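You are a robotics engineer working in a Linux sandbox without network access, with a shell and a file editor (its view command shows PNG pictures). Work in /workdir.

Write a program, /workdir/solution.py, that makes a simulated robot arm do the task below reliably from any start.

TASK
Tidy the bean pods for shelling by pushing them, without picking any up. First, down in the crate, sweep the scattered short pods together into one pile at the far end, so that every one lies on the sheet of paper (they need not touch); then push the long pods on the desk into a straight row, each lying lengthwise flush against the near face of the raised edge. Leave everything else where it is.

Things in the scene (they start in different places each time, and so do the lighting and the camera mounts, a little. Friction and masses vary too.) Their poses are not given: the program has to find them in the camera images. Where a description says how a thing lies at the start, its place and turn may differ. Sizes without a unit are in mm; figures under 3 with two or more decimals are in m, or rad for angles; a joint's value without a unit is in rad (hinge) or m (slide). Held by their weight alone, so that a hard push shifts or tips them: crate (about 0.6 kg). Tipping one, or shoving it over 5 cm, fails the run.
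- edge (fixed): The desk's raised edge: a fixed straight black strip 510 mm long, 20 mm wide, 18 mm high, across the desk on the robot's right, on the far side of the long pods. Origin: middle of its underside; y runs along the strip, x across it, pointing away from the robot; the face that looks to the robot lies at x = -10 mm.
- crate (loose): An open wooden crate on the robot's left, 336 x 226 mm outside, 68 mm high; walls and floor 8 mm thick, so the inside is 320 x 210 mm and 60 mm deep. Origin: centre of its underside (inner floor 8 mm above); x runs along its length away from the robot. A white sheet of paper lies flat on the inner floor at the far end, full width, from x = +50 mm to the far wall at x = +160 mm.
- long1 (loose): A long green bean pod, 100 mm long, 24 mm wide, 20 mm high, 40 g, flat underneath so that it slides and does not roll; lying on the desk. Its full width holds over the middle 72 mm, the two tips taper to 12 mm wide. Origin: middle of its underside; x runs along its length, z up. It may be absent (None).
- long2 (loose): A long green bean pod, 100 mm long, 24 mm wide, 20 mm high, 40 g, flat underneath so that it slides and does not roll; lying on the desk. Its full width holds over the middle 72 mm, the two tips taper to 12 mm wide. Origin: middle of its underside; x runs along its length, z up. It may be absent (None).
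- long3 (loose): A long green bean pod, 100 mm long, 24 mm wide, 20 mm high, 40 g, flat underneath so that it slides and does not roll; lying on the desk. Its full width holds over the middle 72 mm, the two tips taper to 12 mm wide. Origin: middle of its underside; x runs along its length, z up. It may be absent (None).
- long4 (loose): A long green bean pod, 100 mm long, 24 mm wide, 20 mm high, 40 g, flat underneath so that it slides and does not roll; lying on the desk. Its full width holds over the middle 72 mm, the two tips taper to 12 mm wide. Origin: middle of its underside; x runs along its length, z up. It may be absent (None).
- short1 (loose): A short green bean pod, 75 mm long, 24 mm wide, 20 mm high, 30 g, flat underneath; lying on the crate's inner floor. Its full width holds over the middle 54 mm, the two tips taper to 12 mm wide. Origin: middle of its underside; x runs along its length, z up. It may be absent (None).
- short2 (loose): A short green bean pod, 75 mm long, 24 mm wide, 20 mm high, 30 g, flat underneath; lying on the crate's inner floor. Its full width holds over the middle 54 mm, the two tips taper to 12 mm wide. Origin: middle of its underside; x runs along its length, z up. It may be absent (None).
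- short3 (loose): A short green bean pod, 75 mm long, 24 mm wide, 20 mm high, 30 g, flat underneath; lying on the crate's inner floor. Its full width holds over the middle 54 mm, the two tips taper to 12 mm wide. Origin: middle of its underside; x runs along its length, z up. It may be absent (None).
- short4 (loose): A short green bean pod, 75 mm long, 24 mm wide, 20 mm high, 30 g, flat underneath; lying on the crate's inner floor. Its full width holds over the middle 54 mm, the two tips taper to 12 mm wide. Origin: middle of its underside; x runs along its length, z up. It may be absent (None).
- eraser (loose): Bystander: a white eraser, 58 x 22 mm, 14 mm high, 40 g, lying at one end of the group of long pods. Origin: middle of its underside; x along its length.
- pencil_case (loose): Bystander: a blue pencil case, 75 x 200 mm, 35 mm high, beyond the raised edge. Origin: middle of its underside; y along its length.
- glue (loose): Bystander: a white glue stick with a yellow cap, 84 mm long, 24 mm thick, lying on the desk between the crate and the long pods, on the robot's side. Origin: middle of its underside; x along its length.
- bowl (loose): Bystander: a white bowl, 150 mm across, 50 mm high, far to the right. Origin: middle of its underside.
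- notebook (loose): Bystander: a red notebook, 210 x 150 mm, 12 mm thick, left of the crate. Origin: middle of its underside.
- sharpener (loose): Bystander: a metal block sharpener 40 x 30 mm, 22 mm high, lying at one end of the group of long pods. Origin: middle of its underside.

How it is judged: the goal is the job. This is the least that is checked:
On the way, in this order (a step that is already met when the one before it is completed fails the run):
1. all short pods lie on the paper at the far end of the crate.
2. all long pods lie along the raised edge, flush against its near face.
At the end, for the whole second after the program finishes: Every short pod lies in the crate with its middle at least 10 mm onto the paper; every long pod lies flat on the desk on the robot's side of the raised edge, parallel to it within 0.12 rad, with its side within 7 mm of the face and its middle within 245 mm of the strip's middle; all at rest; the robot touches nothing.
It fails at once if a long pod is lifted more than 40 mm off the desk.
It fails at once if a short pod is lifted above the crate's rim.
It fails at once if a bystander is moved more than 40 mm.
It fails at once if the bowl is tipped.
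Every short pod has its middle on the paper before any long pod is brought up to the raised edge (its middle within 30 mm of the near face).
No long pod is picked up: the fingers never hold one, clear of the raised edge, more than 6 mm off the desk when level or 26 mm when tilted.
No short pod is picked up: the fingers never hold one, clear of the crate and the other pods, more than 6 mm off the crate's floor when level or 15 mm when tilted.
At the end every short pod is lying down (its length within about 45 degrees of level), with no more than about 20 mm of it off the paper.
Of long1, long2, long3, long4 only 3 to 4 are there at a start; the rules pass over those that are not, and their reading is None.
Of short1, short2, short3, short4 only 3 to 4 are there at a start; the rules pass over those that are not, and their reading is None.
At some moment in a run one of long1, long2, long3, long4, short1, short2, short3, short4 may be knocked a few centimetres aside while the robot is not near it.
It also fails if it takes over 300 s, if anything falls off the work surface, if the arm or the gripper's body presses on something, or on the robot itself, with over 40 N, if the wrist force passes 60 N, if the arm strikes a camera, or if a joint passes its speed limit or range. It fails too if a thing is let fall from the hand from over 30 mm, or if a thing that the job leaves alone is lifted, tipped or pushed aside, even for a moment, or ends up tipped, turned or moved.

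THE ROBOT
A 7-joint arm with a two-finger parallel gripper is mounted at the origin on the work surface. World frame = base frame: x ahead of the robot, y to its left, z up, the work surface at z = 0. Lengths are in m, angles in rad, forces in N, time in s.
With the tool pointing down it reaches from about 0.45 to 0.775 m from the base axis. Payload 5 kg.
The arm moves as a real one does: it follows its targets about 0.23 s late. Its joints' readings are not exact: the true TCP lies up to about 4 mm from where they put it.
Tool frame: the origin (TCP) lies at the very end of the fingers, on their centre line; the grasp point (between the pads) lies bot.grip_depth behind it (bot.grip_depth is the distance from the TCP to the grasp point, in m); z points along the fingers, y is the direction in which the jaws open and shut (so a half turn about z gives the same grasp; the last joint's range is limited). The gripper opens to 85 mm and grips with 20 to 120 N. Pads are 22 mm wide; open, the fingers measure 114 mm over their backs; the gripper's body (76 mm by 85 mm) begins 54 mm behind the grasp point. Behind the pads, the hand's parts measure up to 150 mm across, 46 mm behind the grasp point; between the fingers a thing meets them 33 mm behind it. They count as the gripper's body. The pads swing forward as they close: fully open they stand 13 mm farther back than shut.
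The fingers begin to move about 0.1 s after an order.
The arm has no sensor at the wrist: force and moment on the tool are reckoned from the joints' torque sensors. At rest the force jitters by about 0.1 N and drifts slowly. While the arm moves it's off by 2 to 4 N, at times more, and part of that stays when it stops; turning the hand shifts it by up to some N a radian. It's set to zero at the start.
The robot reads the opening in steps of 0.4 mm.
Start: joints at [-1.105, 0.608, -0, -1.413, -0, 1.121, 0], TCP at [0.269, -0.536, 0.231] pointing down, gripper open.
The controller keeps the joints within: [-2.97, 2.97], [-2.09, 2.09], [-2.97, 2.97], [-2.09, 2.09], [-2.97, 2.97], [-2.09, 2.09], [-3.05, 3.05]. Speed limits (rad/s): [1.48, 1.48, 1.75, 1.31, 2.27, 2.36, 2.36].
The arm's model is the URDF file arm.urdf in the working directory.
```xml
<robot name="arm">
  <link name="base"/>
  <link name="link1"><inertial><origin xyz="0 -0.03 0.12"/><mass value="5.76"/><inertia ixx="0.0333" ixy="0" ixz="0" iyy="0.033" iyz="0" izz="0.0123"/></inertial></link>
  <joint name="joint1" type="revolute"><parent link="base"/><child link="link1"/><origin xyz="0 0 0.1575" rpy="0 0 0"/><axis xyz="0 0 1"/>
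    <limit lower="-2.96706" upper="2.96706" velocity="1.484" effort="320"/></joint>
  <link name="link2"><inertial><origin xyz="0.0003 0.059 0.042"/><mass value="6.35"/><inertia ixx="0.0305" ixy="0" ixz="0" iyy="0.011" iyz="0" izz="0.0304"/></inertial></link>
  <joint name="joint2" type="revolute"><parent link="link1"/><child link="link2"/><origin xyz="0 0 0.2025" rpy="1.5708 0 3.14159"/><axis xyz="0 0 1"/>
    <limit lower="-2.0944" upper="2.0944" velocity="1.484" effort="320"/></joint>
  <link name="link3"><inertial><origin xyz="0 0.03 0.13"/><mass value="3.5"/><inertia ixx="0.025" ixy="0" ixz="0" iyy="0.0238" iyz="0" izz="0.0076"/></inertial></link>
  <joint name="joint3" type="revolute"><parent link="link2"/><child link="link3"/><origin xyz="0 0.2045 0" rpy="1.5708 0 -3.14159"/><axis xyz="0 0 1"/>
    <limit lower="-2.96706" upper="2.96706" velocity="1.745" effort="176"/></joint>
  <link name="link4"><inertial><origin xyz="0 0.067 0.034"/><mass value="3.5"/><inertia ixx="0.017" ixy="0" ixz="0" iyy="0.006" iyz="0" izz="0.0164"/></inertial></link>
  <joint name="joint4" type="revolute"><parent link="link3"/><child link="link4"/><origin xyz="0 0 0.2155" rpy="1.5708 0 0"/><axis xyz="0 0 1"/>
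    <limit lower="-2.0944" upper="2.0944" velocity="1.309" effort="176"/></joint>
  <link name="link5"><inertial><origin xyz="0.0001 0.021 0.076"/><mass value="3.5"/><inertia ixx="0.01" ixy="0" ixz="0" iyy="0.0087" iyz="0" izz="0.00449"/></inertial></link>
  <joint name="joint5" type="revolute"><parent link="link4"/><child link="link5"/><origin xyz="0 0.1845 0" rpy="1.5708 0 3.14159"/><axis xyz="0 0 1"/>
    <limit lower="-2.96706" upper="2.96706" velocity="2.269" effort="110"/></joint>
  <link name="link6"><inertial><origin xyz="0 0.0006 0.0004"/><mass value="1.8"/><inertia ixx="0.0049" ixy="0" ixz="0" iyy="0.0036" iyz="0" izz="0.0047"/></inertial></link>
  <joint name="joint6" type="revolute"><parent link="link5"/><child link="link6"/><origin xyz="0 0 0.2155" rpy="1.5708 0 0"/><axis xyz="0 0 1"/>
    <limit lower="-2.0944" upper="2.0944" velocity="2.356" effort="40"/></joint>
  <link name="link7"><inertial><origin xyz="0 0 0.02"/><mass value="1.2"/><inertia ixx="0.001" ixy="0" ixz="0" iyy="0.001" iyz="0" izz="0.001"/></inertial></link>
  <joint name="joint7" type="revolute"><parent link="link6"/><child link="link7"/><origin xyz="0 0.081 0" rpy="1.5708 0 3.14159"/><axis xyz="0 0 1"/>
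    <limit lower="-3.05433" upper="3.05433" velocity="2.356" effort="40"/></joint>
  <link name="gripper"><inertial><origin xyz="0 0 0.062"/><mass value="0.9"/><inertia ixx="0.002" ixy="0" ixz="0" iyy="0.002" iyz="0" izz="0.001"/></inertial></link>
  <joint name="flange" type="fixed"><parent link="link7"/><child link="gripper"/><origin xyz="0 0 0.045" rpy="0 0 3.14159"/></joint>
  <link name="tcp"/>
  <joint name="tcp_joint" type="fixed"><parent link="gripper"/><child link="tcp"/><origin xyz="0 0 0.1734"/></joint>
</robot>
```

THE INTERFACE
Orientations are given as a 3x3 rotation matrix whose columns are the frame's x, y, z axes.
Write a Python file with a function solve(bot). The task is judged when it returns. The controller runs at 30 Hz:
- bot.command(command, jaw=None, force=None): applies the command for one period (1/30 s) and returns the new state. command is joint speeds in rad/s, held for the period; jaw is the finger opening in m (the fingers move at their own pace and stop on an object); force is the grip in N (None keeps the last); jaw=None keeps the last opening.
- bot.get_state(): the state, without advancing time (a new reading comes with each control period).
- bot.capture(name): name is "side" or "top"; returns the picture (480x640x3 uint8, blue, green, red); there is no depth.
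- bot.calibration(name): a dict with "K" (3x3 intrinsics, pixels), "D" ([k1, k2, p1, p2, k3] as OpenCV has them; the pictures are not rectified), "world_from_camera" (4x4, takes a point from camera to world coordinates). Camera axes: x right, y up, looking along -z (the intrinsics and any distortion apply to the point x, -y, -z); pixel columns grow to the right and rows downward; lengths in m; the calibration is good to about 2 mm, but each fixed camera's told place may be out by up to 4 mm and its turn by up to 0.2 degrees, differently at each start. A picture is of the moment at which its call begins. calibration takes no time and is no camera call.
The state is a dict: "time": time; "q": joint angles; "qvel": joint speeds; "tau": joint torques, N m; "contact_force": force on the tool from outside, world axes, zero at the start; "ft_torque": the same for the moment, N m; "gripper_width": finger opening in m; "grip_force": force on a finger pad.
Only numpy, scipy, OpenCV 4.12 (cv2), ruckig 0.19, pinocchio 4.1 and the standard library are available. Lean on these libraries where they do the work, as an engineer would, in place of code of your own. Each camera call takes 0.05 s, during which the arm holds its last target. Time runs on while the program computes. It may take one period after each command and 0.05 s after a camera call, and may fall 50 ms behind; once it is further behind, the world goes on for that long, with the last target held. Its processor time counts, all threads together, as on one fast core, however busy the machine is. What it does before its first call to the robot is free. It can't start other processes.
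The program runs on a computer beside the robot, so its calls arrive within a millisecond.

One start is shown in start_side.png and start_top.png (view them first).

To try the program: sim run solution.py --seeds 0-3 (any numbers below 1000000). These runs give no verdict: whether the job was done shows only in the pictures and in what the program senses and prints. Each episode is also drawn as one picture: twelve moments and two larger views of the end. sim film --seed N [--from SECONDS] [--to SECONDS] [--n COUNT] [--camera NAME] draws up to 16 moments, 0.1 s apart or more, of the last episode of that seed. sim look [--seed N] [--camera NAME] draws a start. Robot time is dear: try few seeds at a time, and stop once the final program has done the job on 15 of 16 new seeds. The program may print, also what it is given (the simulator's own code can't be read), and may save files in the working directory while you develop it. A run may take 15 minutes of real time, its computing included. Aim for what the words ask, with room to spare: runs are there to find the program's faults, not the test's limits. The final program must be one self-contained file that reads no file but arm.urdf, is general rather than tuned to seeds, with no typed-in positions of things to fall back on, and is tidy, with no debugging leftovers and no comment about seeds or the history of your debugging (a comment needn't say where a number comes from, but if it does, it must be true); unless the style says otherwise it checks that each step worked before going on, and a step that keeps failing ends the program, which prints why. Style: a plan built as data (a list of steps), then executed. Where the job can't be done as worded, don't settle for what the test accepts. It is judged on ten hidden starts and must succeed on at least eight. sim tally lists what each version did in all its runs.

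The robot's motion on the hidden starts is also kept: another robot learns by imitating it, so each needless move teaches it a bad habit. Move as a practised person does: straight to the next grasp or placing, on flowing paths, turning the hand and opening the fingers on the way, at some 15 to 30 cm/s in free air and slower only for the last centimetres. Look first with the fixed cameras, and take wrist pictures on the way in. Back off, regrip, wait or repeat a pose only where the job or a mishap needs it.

View /workdir/start_side.png

View /workdir/start_top.png

```bash
cd /workdir; ls -la; sim --help; sim run --help; sim look --help; sim film --help; nproc; python -V
```

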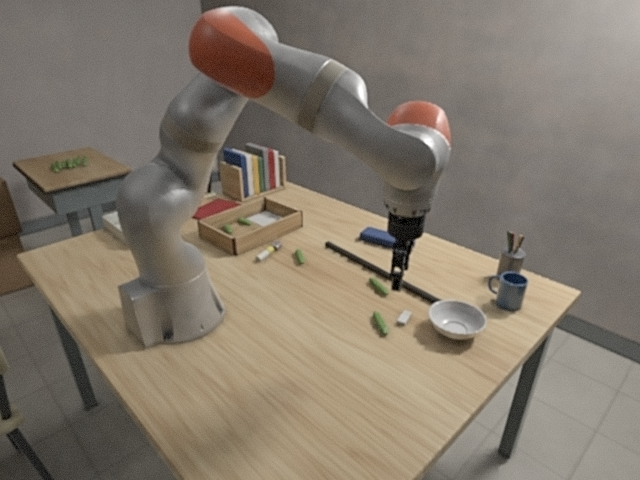

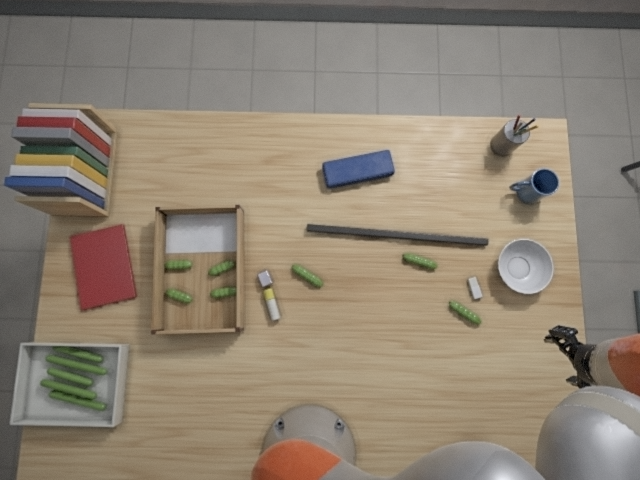

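```text
total 824
drwxr-xr-x  3 agent agent   4096 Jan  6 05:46 .
drwxr-xr-x 23 root  root    4096 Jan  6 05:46 ..
-rw-r--r--  1 agent agent   3293 Jan  1  1970 arm.urdf
drwxr-xr-x  2 agent agent   4096 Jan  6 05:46 pics
-rw-r--r--  1 agent agent 439163 Jan  1  1970 start_side.png
-rw-r--r--  1 agent agent 381899 Jan  1  1970 start_top.png
usage: sim [-h] {run,look,film,tally} ...

positional arguments:
  {run,look,film,tally}

options:
  -h, --help            show this help message and exit
usage: sim run [-h] [--seeds SEEDS] [--film] program

positional arguments:
  program

options:
  -h, --help     show this help message and exit
  --seeds SEEDS
  --film
usage: sim look [-h] [--seed SEED] [--camera CAMERA]

options:
  -h, --help       show this help message and exit
  --seed SEED
  --camera CAMERA
usage: sim film [-h] [--seed SEED] [--from START] [--to STOP] [--n N]
                [--camera CAMERA]

options:
  -h, --help       show this help message and exit
  --seed SEED
  --from START
  --to STOP
  --n N
  --camera CAMERA
4
Python 3.13.15
```

```bash
cd /workdir; mkdir -p data; cat > grab.py <<'E'
import numpy as np, cv2, pickle, os, time
def solve(bot):
    d={'top':[bot.capture('top') for i in range(4)],'side':[bot.capture('side') for i in range(2)],'ct':bot.calibration('top'),'cs':bot.calibration('side'),'st':bot.get_state(),'gd':bot.grip_depth}
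    n=len(os.listdir('data'))
    pickle.dump(d,open(f'data/s{n}.pk','wb'))
    if n==0: print(d['ct'],d['cs'],d['st'],d['gd'],dir(bot))
E
time sim run grab.py --seeds 0-7; ls data pics; sim tally
```

```text
seed 0: ran (1.6 s)
  peaks (forces smoothed over 0.04 s; joint_speed as a share of its limit): {'wrist_N': 0.03, 'joint_speed': 0.0}
seed 1: ran (1.6 s)
  peaks (forces smoothed over 0.04 s; joint_speed as a share of its limit): {'wrist_N': 0.03, 'joint_speed': 0.0}
seed 2: ran (1.6 s)
  peaks (forces smoothed over 0.04 s; joint_speed as a share of its limit): {'wrist_N': 0.03, 'joint_speed': 0.0}
seed 3: ran (1.6 s)
  peaks (forces smoothed over 0.04 s; joint_speed as a share of its limit): {'wrist_N': 0.03, 'joint_speed': 0.0}
  printed:
    {'K': array([[426.67825406,   0.        , 317.72474079],
           [  0.        , 426.67825406, 246.29696499],
           [  0.        ,   0.        ,   1.        ]]), 'D': array([-0.00198844,  0.        ,  0.        ,  0.        ,  0.        ]), 'world_from_camera': array([[ 0.02303687,  0.98577198, -0.166502  ,  0.33306386],
           [-0.99970653,  0.02146605, -0.01122796, -0.01298661],
           [-0.00749407,  0.16671179,  0.98597719,  1.18874468],
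           [ 0.        ,  0.        ,  0.        ,  1.        ]])} {'K': array([[444.31072006,   0.        , 319.51039723],
           [  0.        , 444.31072006, 245.43420313],
           [  0.        ,   0.        ,   1.        ]]), 'D': array([-0.0329808,  0.       ,  0.       ,  0.       ,  0.       ]), 'world_from_camera': array([[ 0.69931025,  0.31194883, -0.6431587 , -0.43478887],
           [-0.71472685,  0.31953236, -0.62214516, -0.96866415],
           [ 0.01143256,  0.89475528,  0.44641045,  0.72273784],
           [ 0.        ,  0.        ,  0.        ,  1.        ]])} {'time': 0.3, 'q': array([-1.10499968e+00,  6.07800163e-01,  4.13643735e-07, -1.41319894e+00,
           -5.35385184e-07,  1.12059839e+00, -7.14594289e-07]), 'qvel': array([-1.97226181e-04, -7.53287467e-05,  2.23886998e-03, -2.05657955e-03,
            7.18476544e-04, -4.17214222e-04,  2.87241256e-03]), 'tau': array([ 4.17149248e-02, -5.81494916e+01, -3.78898086e-01,  2.38844656e+01,
           -6.33674823e-01, -5.76344296e-03,  1.80964586e-02]), 'contact_force': array([-0.09033958,  0.07244217, -0.02279751]), 'ft_torque': array([ 0.00328878,  0.0083022 , -0.00687459]), 'grip_force': 0.0, 'gripper_width': 0.08546999999999999} 0.0187 ['IKError', '__class__', '__delattr__', '__dict__', '__dir__', '__doc__', '__eq__', '__format__', '__ge__', '__getattribute__', '__getstate__', '__gt__', '__hash__', '__init__', '__init_subclass__', '__le__', '__lt__', '__module__', '__ne__', '__new__', '__reduce__', '__reduce_ex__', '__repr__', '__setattr__', '__sizeof__', '__str__', '__subclasshook__', '__weakref__', 'calibration', 'capture', 'command', 'get_state', 'grip_depth']
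seed 4: ran (1.6 s)
  peaks (forces smoothed over 0.04 s; joint_speed as a share of its limit): {'wrist_N': 0.03, 'joint_speed': 0.0}
seed 5: ran (1.6 s)
  peaks (forces smoothed over 0.04 s; joint_speed as a share of its limit): {'wrist_N': 0.03, 'joint_speed': 0.0}
seed 6: ran (1.6 s)
  peaks (forces smoothed over 0.04 s; joint_speed as a share of its limit): {'wrist_N': 0.03, 'joint_speed': 0.0}
seed 7: ran (1.6 s)
  peaks (forces smoothed over 0.04 s; joint_speed as a share of its limit): {'wrist_N': 0.03, 'joint_speed': 0.0}
8 run
data:
s0.pk
s1.pk
s2.pk
s3.pk
s4.pk
s5.pk
s6.pk
s7.pk

pics:
version 1, grab.py: 8 runs, on seeds 0-7; peak wrist force 0 N, highest fall 0 mm, largest shift of a thing to be left alone 0 mm
The program as it stands hasn't run.

real	0m10.143s
user	0m0.031s
sys	0m0.012s
```

```bash
cd /workdir; cat > rect.py <<'E'
import numpy as np, cv2, pickle,glob
def proj(c,P):
    T=np.linalg.inv(c['world_from_camera']); p=P@T[:3,:3].T+T[:3,3]; p=p*[1,-1,-1]
    x=p[...,:2]/p[...,2:]; r2=(x**2).sum(-1,keepdims=True); x=x*(1+c['D'][0]*r2)
    return x*[c['K'][0,0],c['K'][1,1]]+c['K'][:2,2]
def rect(im,c,z,x0=.9,x1=.3,y0=.55,y1=-.7,r=.001):
    X,Y=np.meshgrid(np.arange(x0,x1,-r),np.arange(y0,y1,-r),indexing='ij')
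    uv=proj(c,np.stack([X,Y,X*0+z],-1)).astype('f4')
    return cv2.remap(im,uv[...,0],uv[...,1],cv2.INTER_CUBIC)
if __name__=='__main__':
  o=[]
  for i in range(8):
    d=pickle.load(open(f'data/s{i}.pk','rb'))
    im=np.mean(d['top'],0).astype('u1')
    print(np.std(np.array(d['top'],float),0).mean(), d['ct']['world_from_camera'][:3,3],d['ct']['D'][0],d['ct']['K'][0,0])
    o.append(rect(im,d['ct'],.015,r=.00125))
  cv2.imwrite('a.png',np.vstack([np.hstack(o[2*i:2*i+2]) for i in range(4)]))
E
python rect.py
```

View /workdir/a.png

```text
1.2828012126335868 [ 0.33306386 -0.01298661  1.18874468] -0.0019884441710072026 426.67825406054754
1.2816319740203235 [ 0.31012531 -0.01397562  1.18433752] -0.0019884441710072026 426.67825406054754
1.2625541066751877 [ 0.32515778 -0.0237932   1.16169014] -0.0019884441710072026 426.67825406054754
1.4240496412000487 [0.31980142 0.00393615 1.18741243] -0.0019884441710072026 426.67825406054754
1.3010987700611172 [ 0.31077124 -0.02678815  1.18860052] -0.0019884441710072026 426.67825406054754
1.4214253572211566 [ 0.31904013 -0.00147978  1.17568575] -0.0019884441710072026 426.67825406054754
1.3287420254371418 [ 0.34709112 -0.02797683  1.176664  ] -0.0019884441710072026 426.67825406054754
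1.2965077341091 [ 0.30742441 -0.02234571  1.16783594] -0.0019884441710072026 426.67825406054754
```

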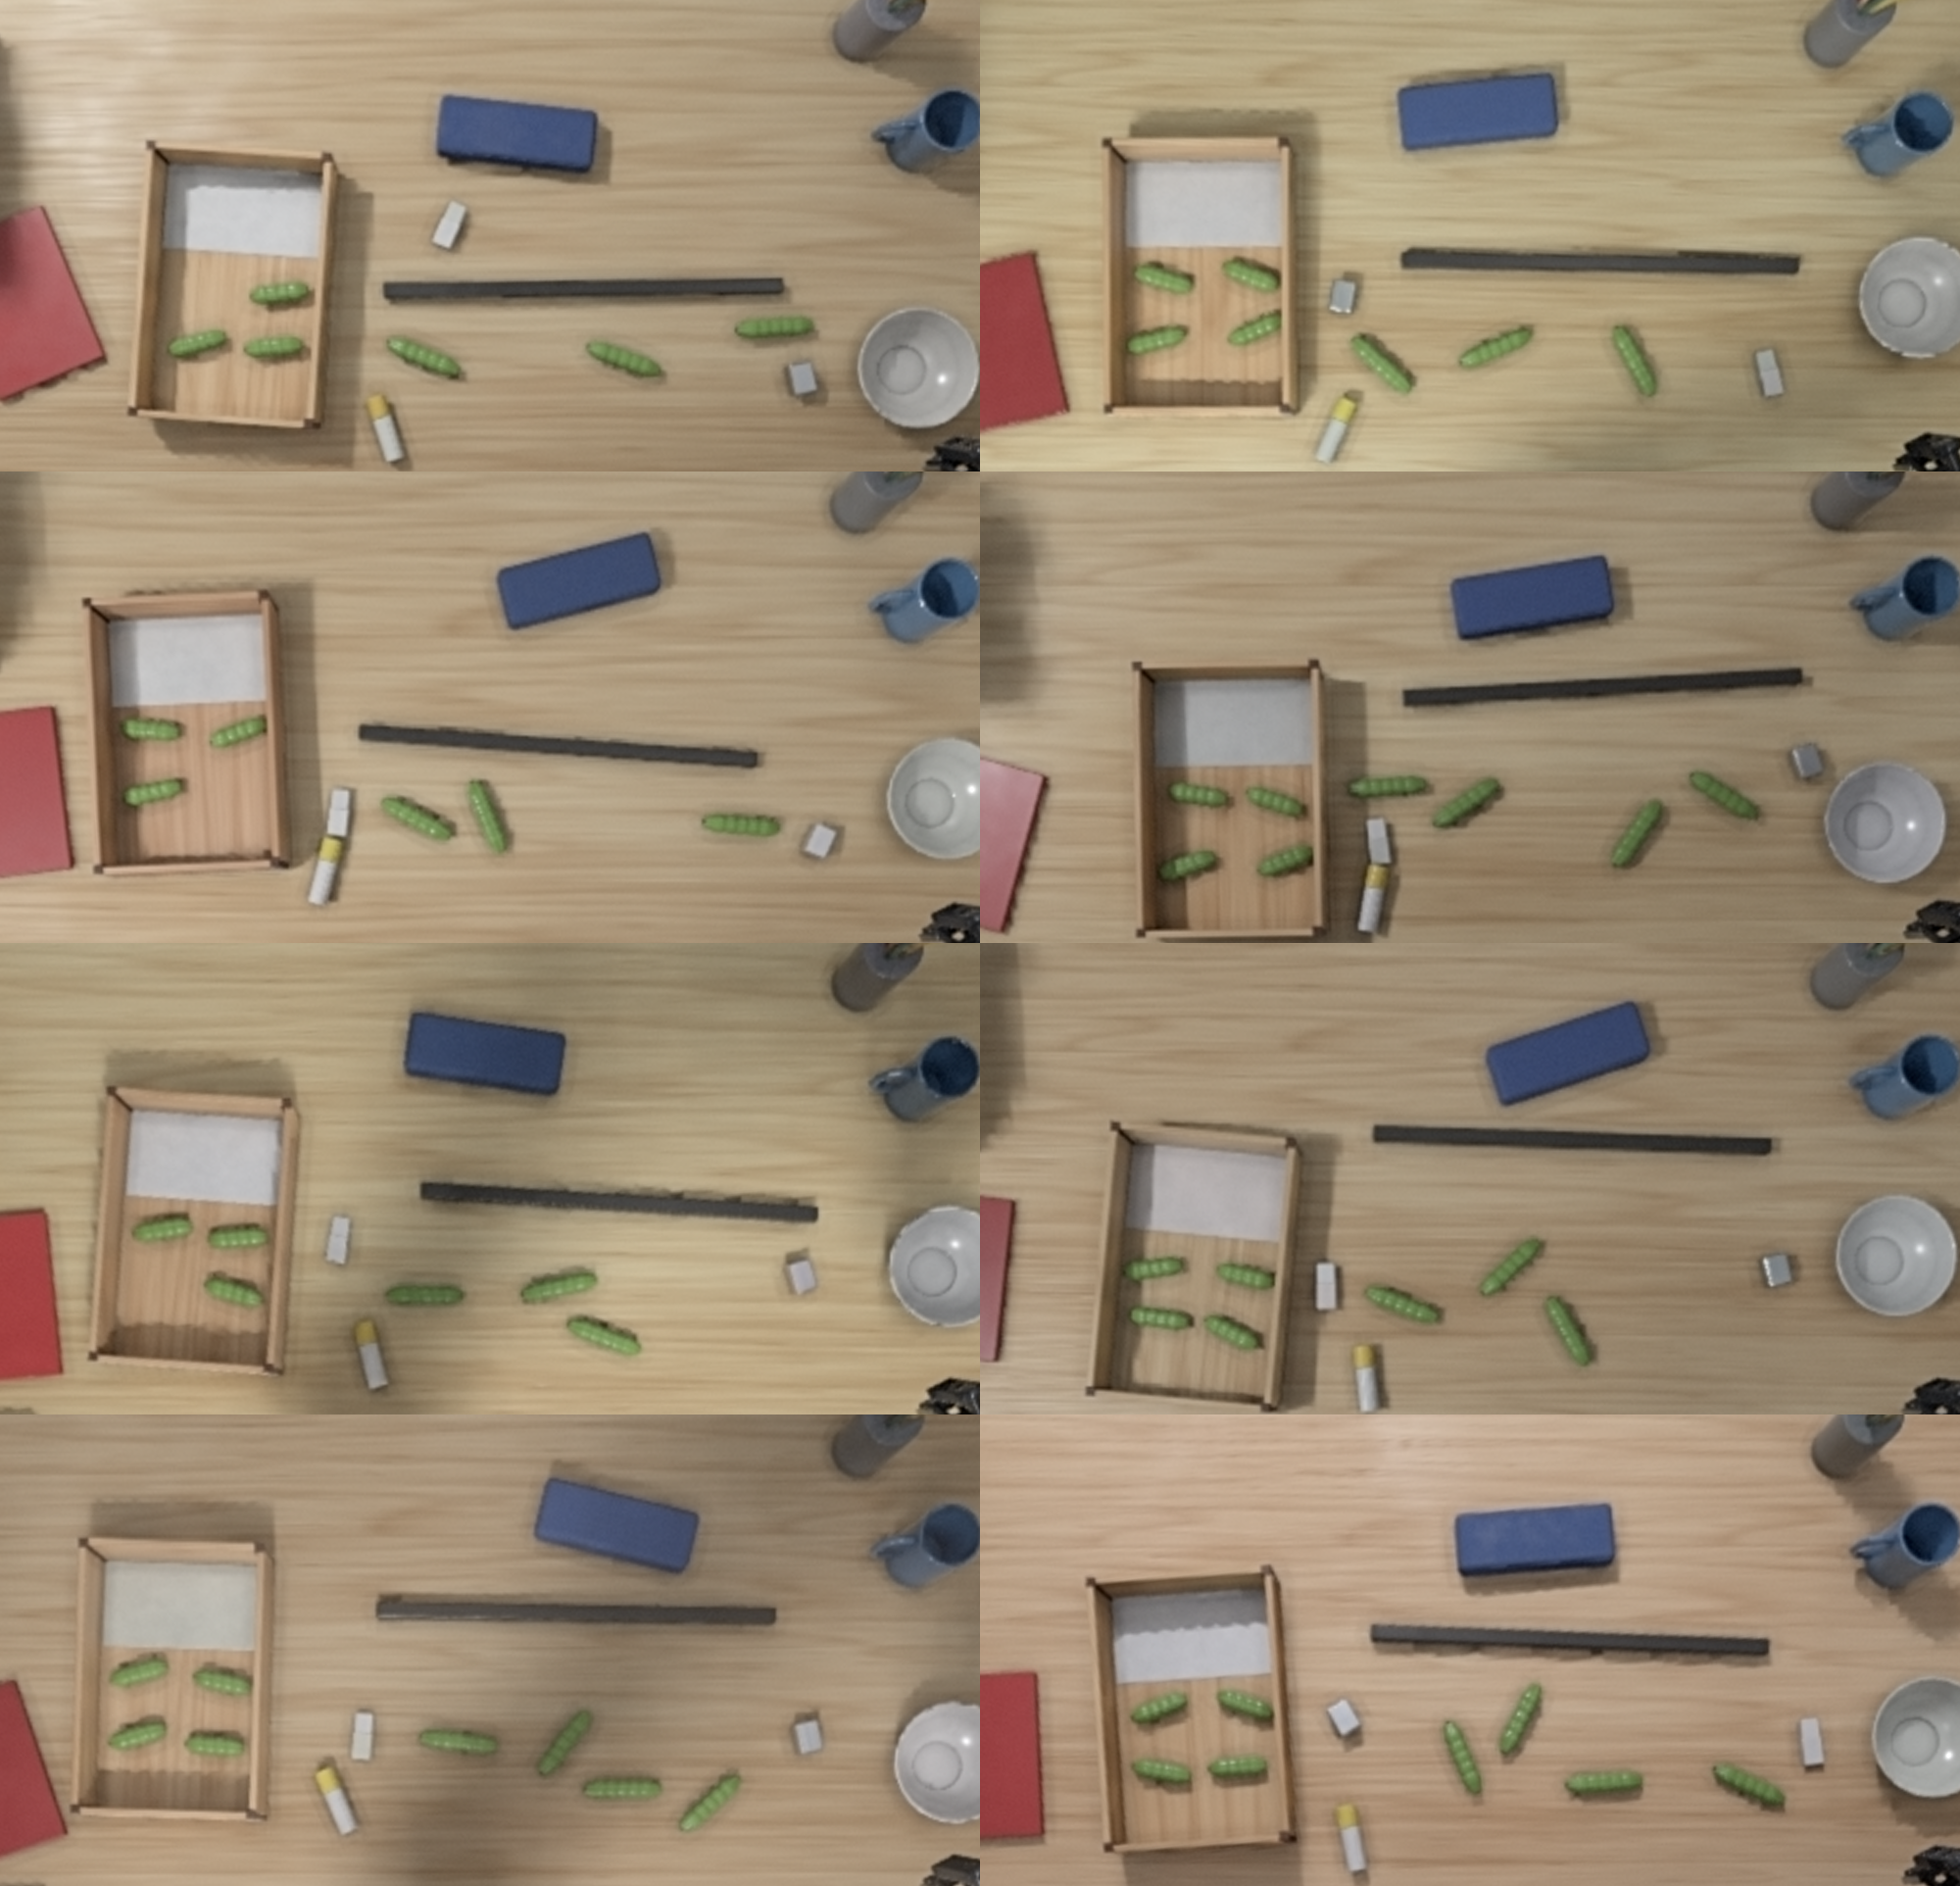

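```bash
cd /workdir; sed -i 's/if n==0: print.*/pass/' grab.py; for s in $(seq 8 31); do sim run grab.py --seeds $s >/dev/null; done; ls data | wc -l; python - <<'E'
from rect import *
o=[]
for i in range(8,32):
    d=pickle.load(open(f'data/s{i}.pk','rb'))
    o.append(rect(d['top'][0],d['ct'],.015,x0=.8,x1=.3,r=.0019))
cv2.imwrite('a.png',np.vstack([np.hstack(o[3*i:3*i+3]) for i in range(8)]))
d=pickle.load(open(f'data/s1.pk','rb'))
cv2.imwrite('b.png',np.vstack([cv2.resize(d['top'][0][180:360,120:520],None,fx=4,fy=4,interpolation=cv2.INTER_CUBIC),cv2.resize(d['side'][0][180:360,150:550],None,fx=4,fy=4,interpolation=cv2.INTER_CUBIC)]))
E
python -c "import mujoco"; python -c "import matplotlib"
```

View /workdir/a.png

View /workdir/b.png

```text
32
Traceback (most recent call last):
  File "<string>", line 1, in <module>
    import matplotlib
ModuleNotFoundError: No module named 'matplotlib'
```

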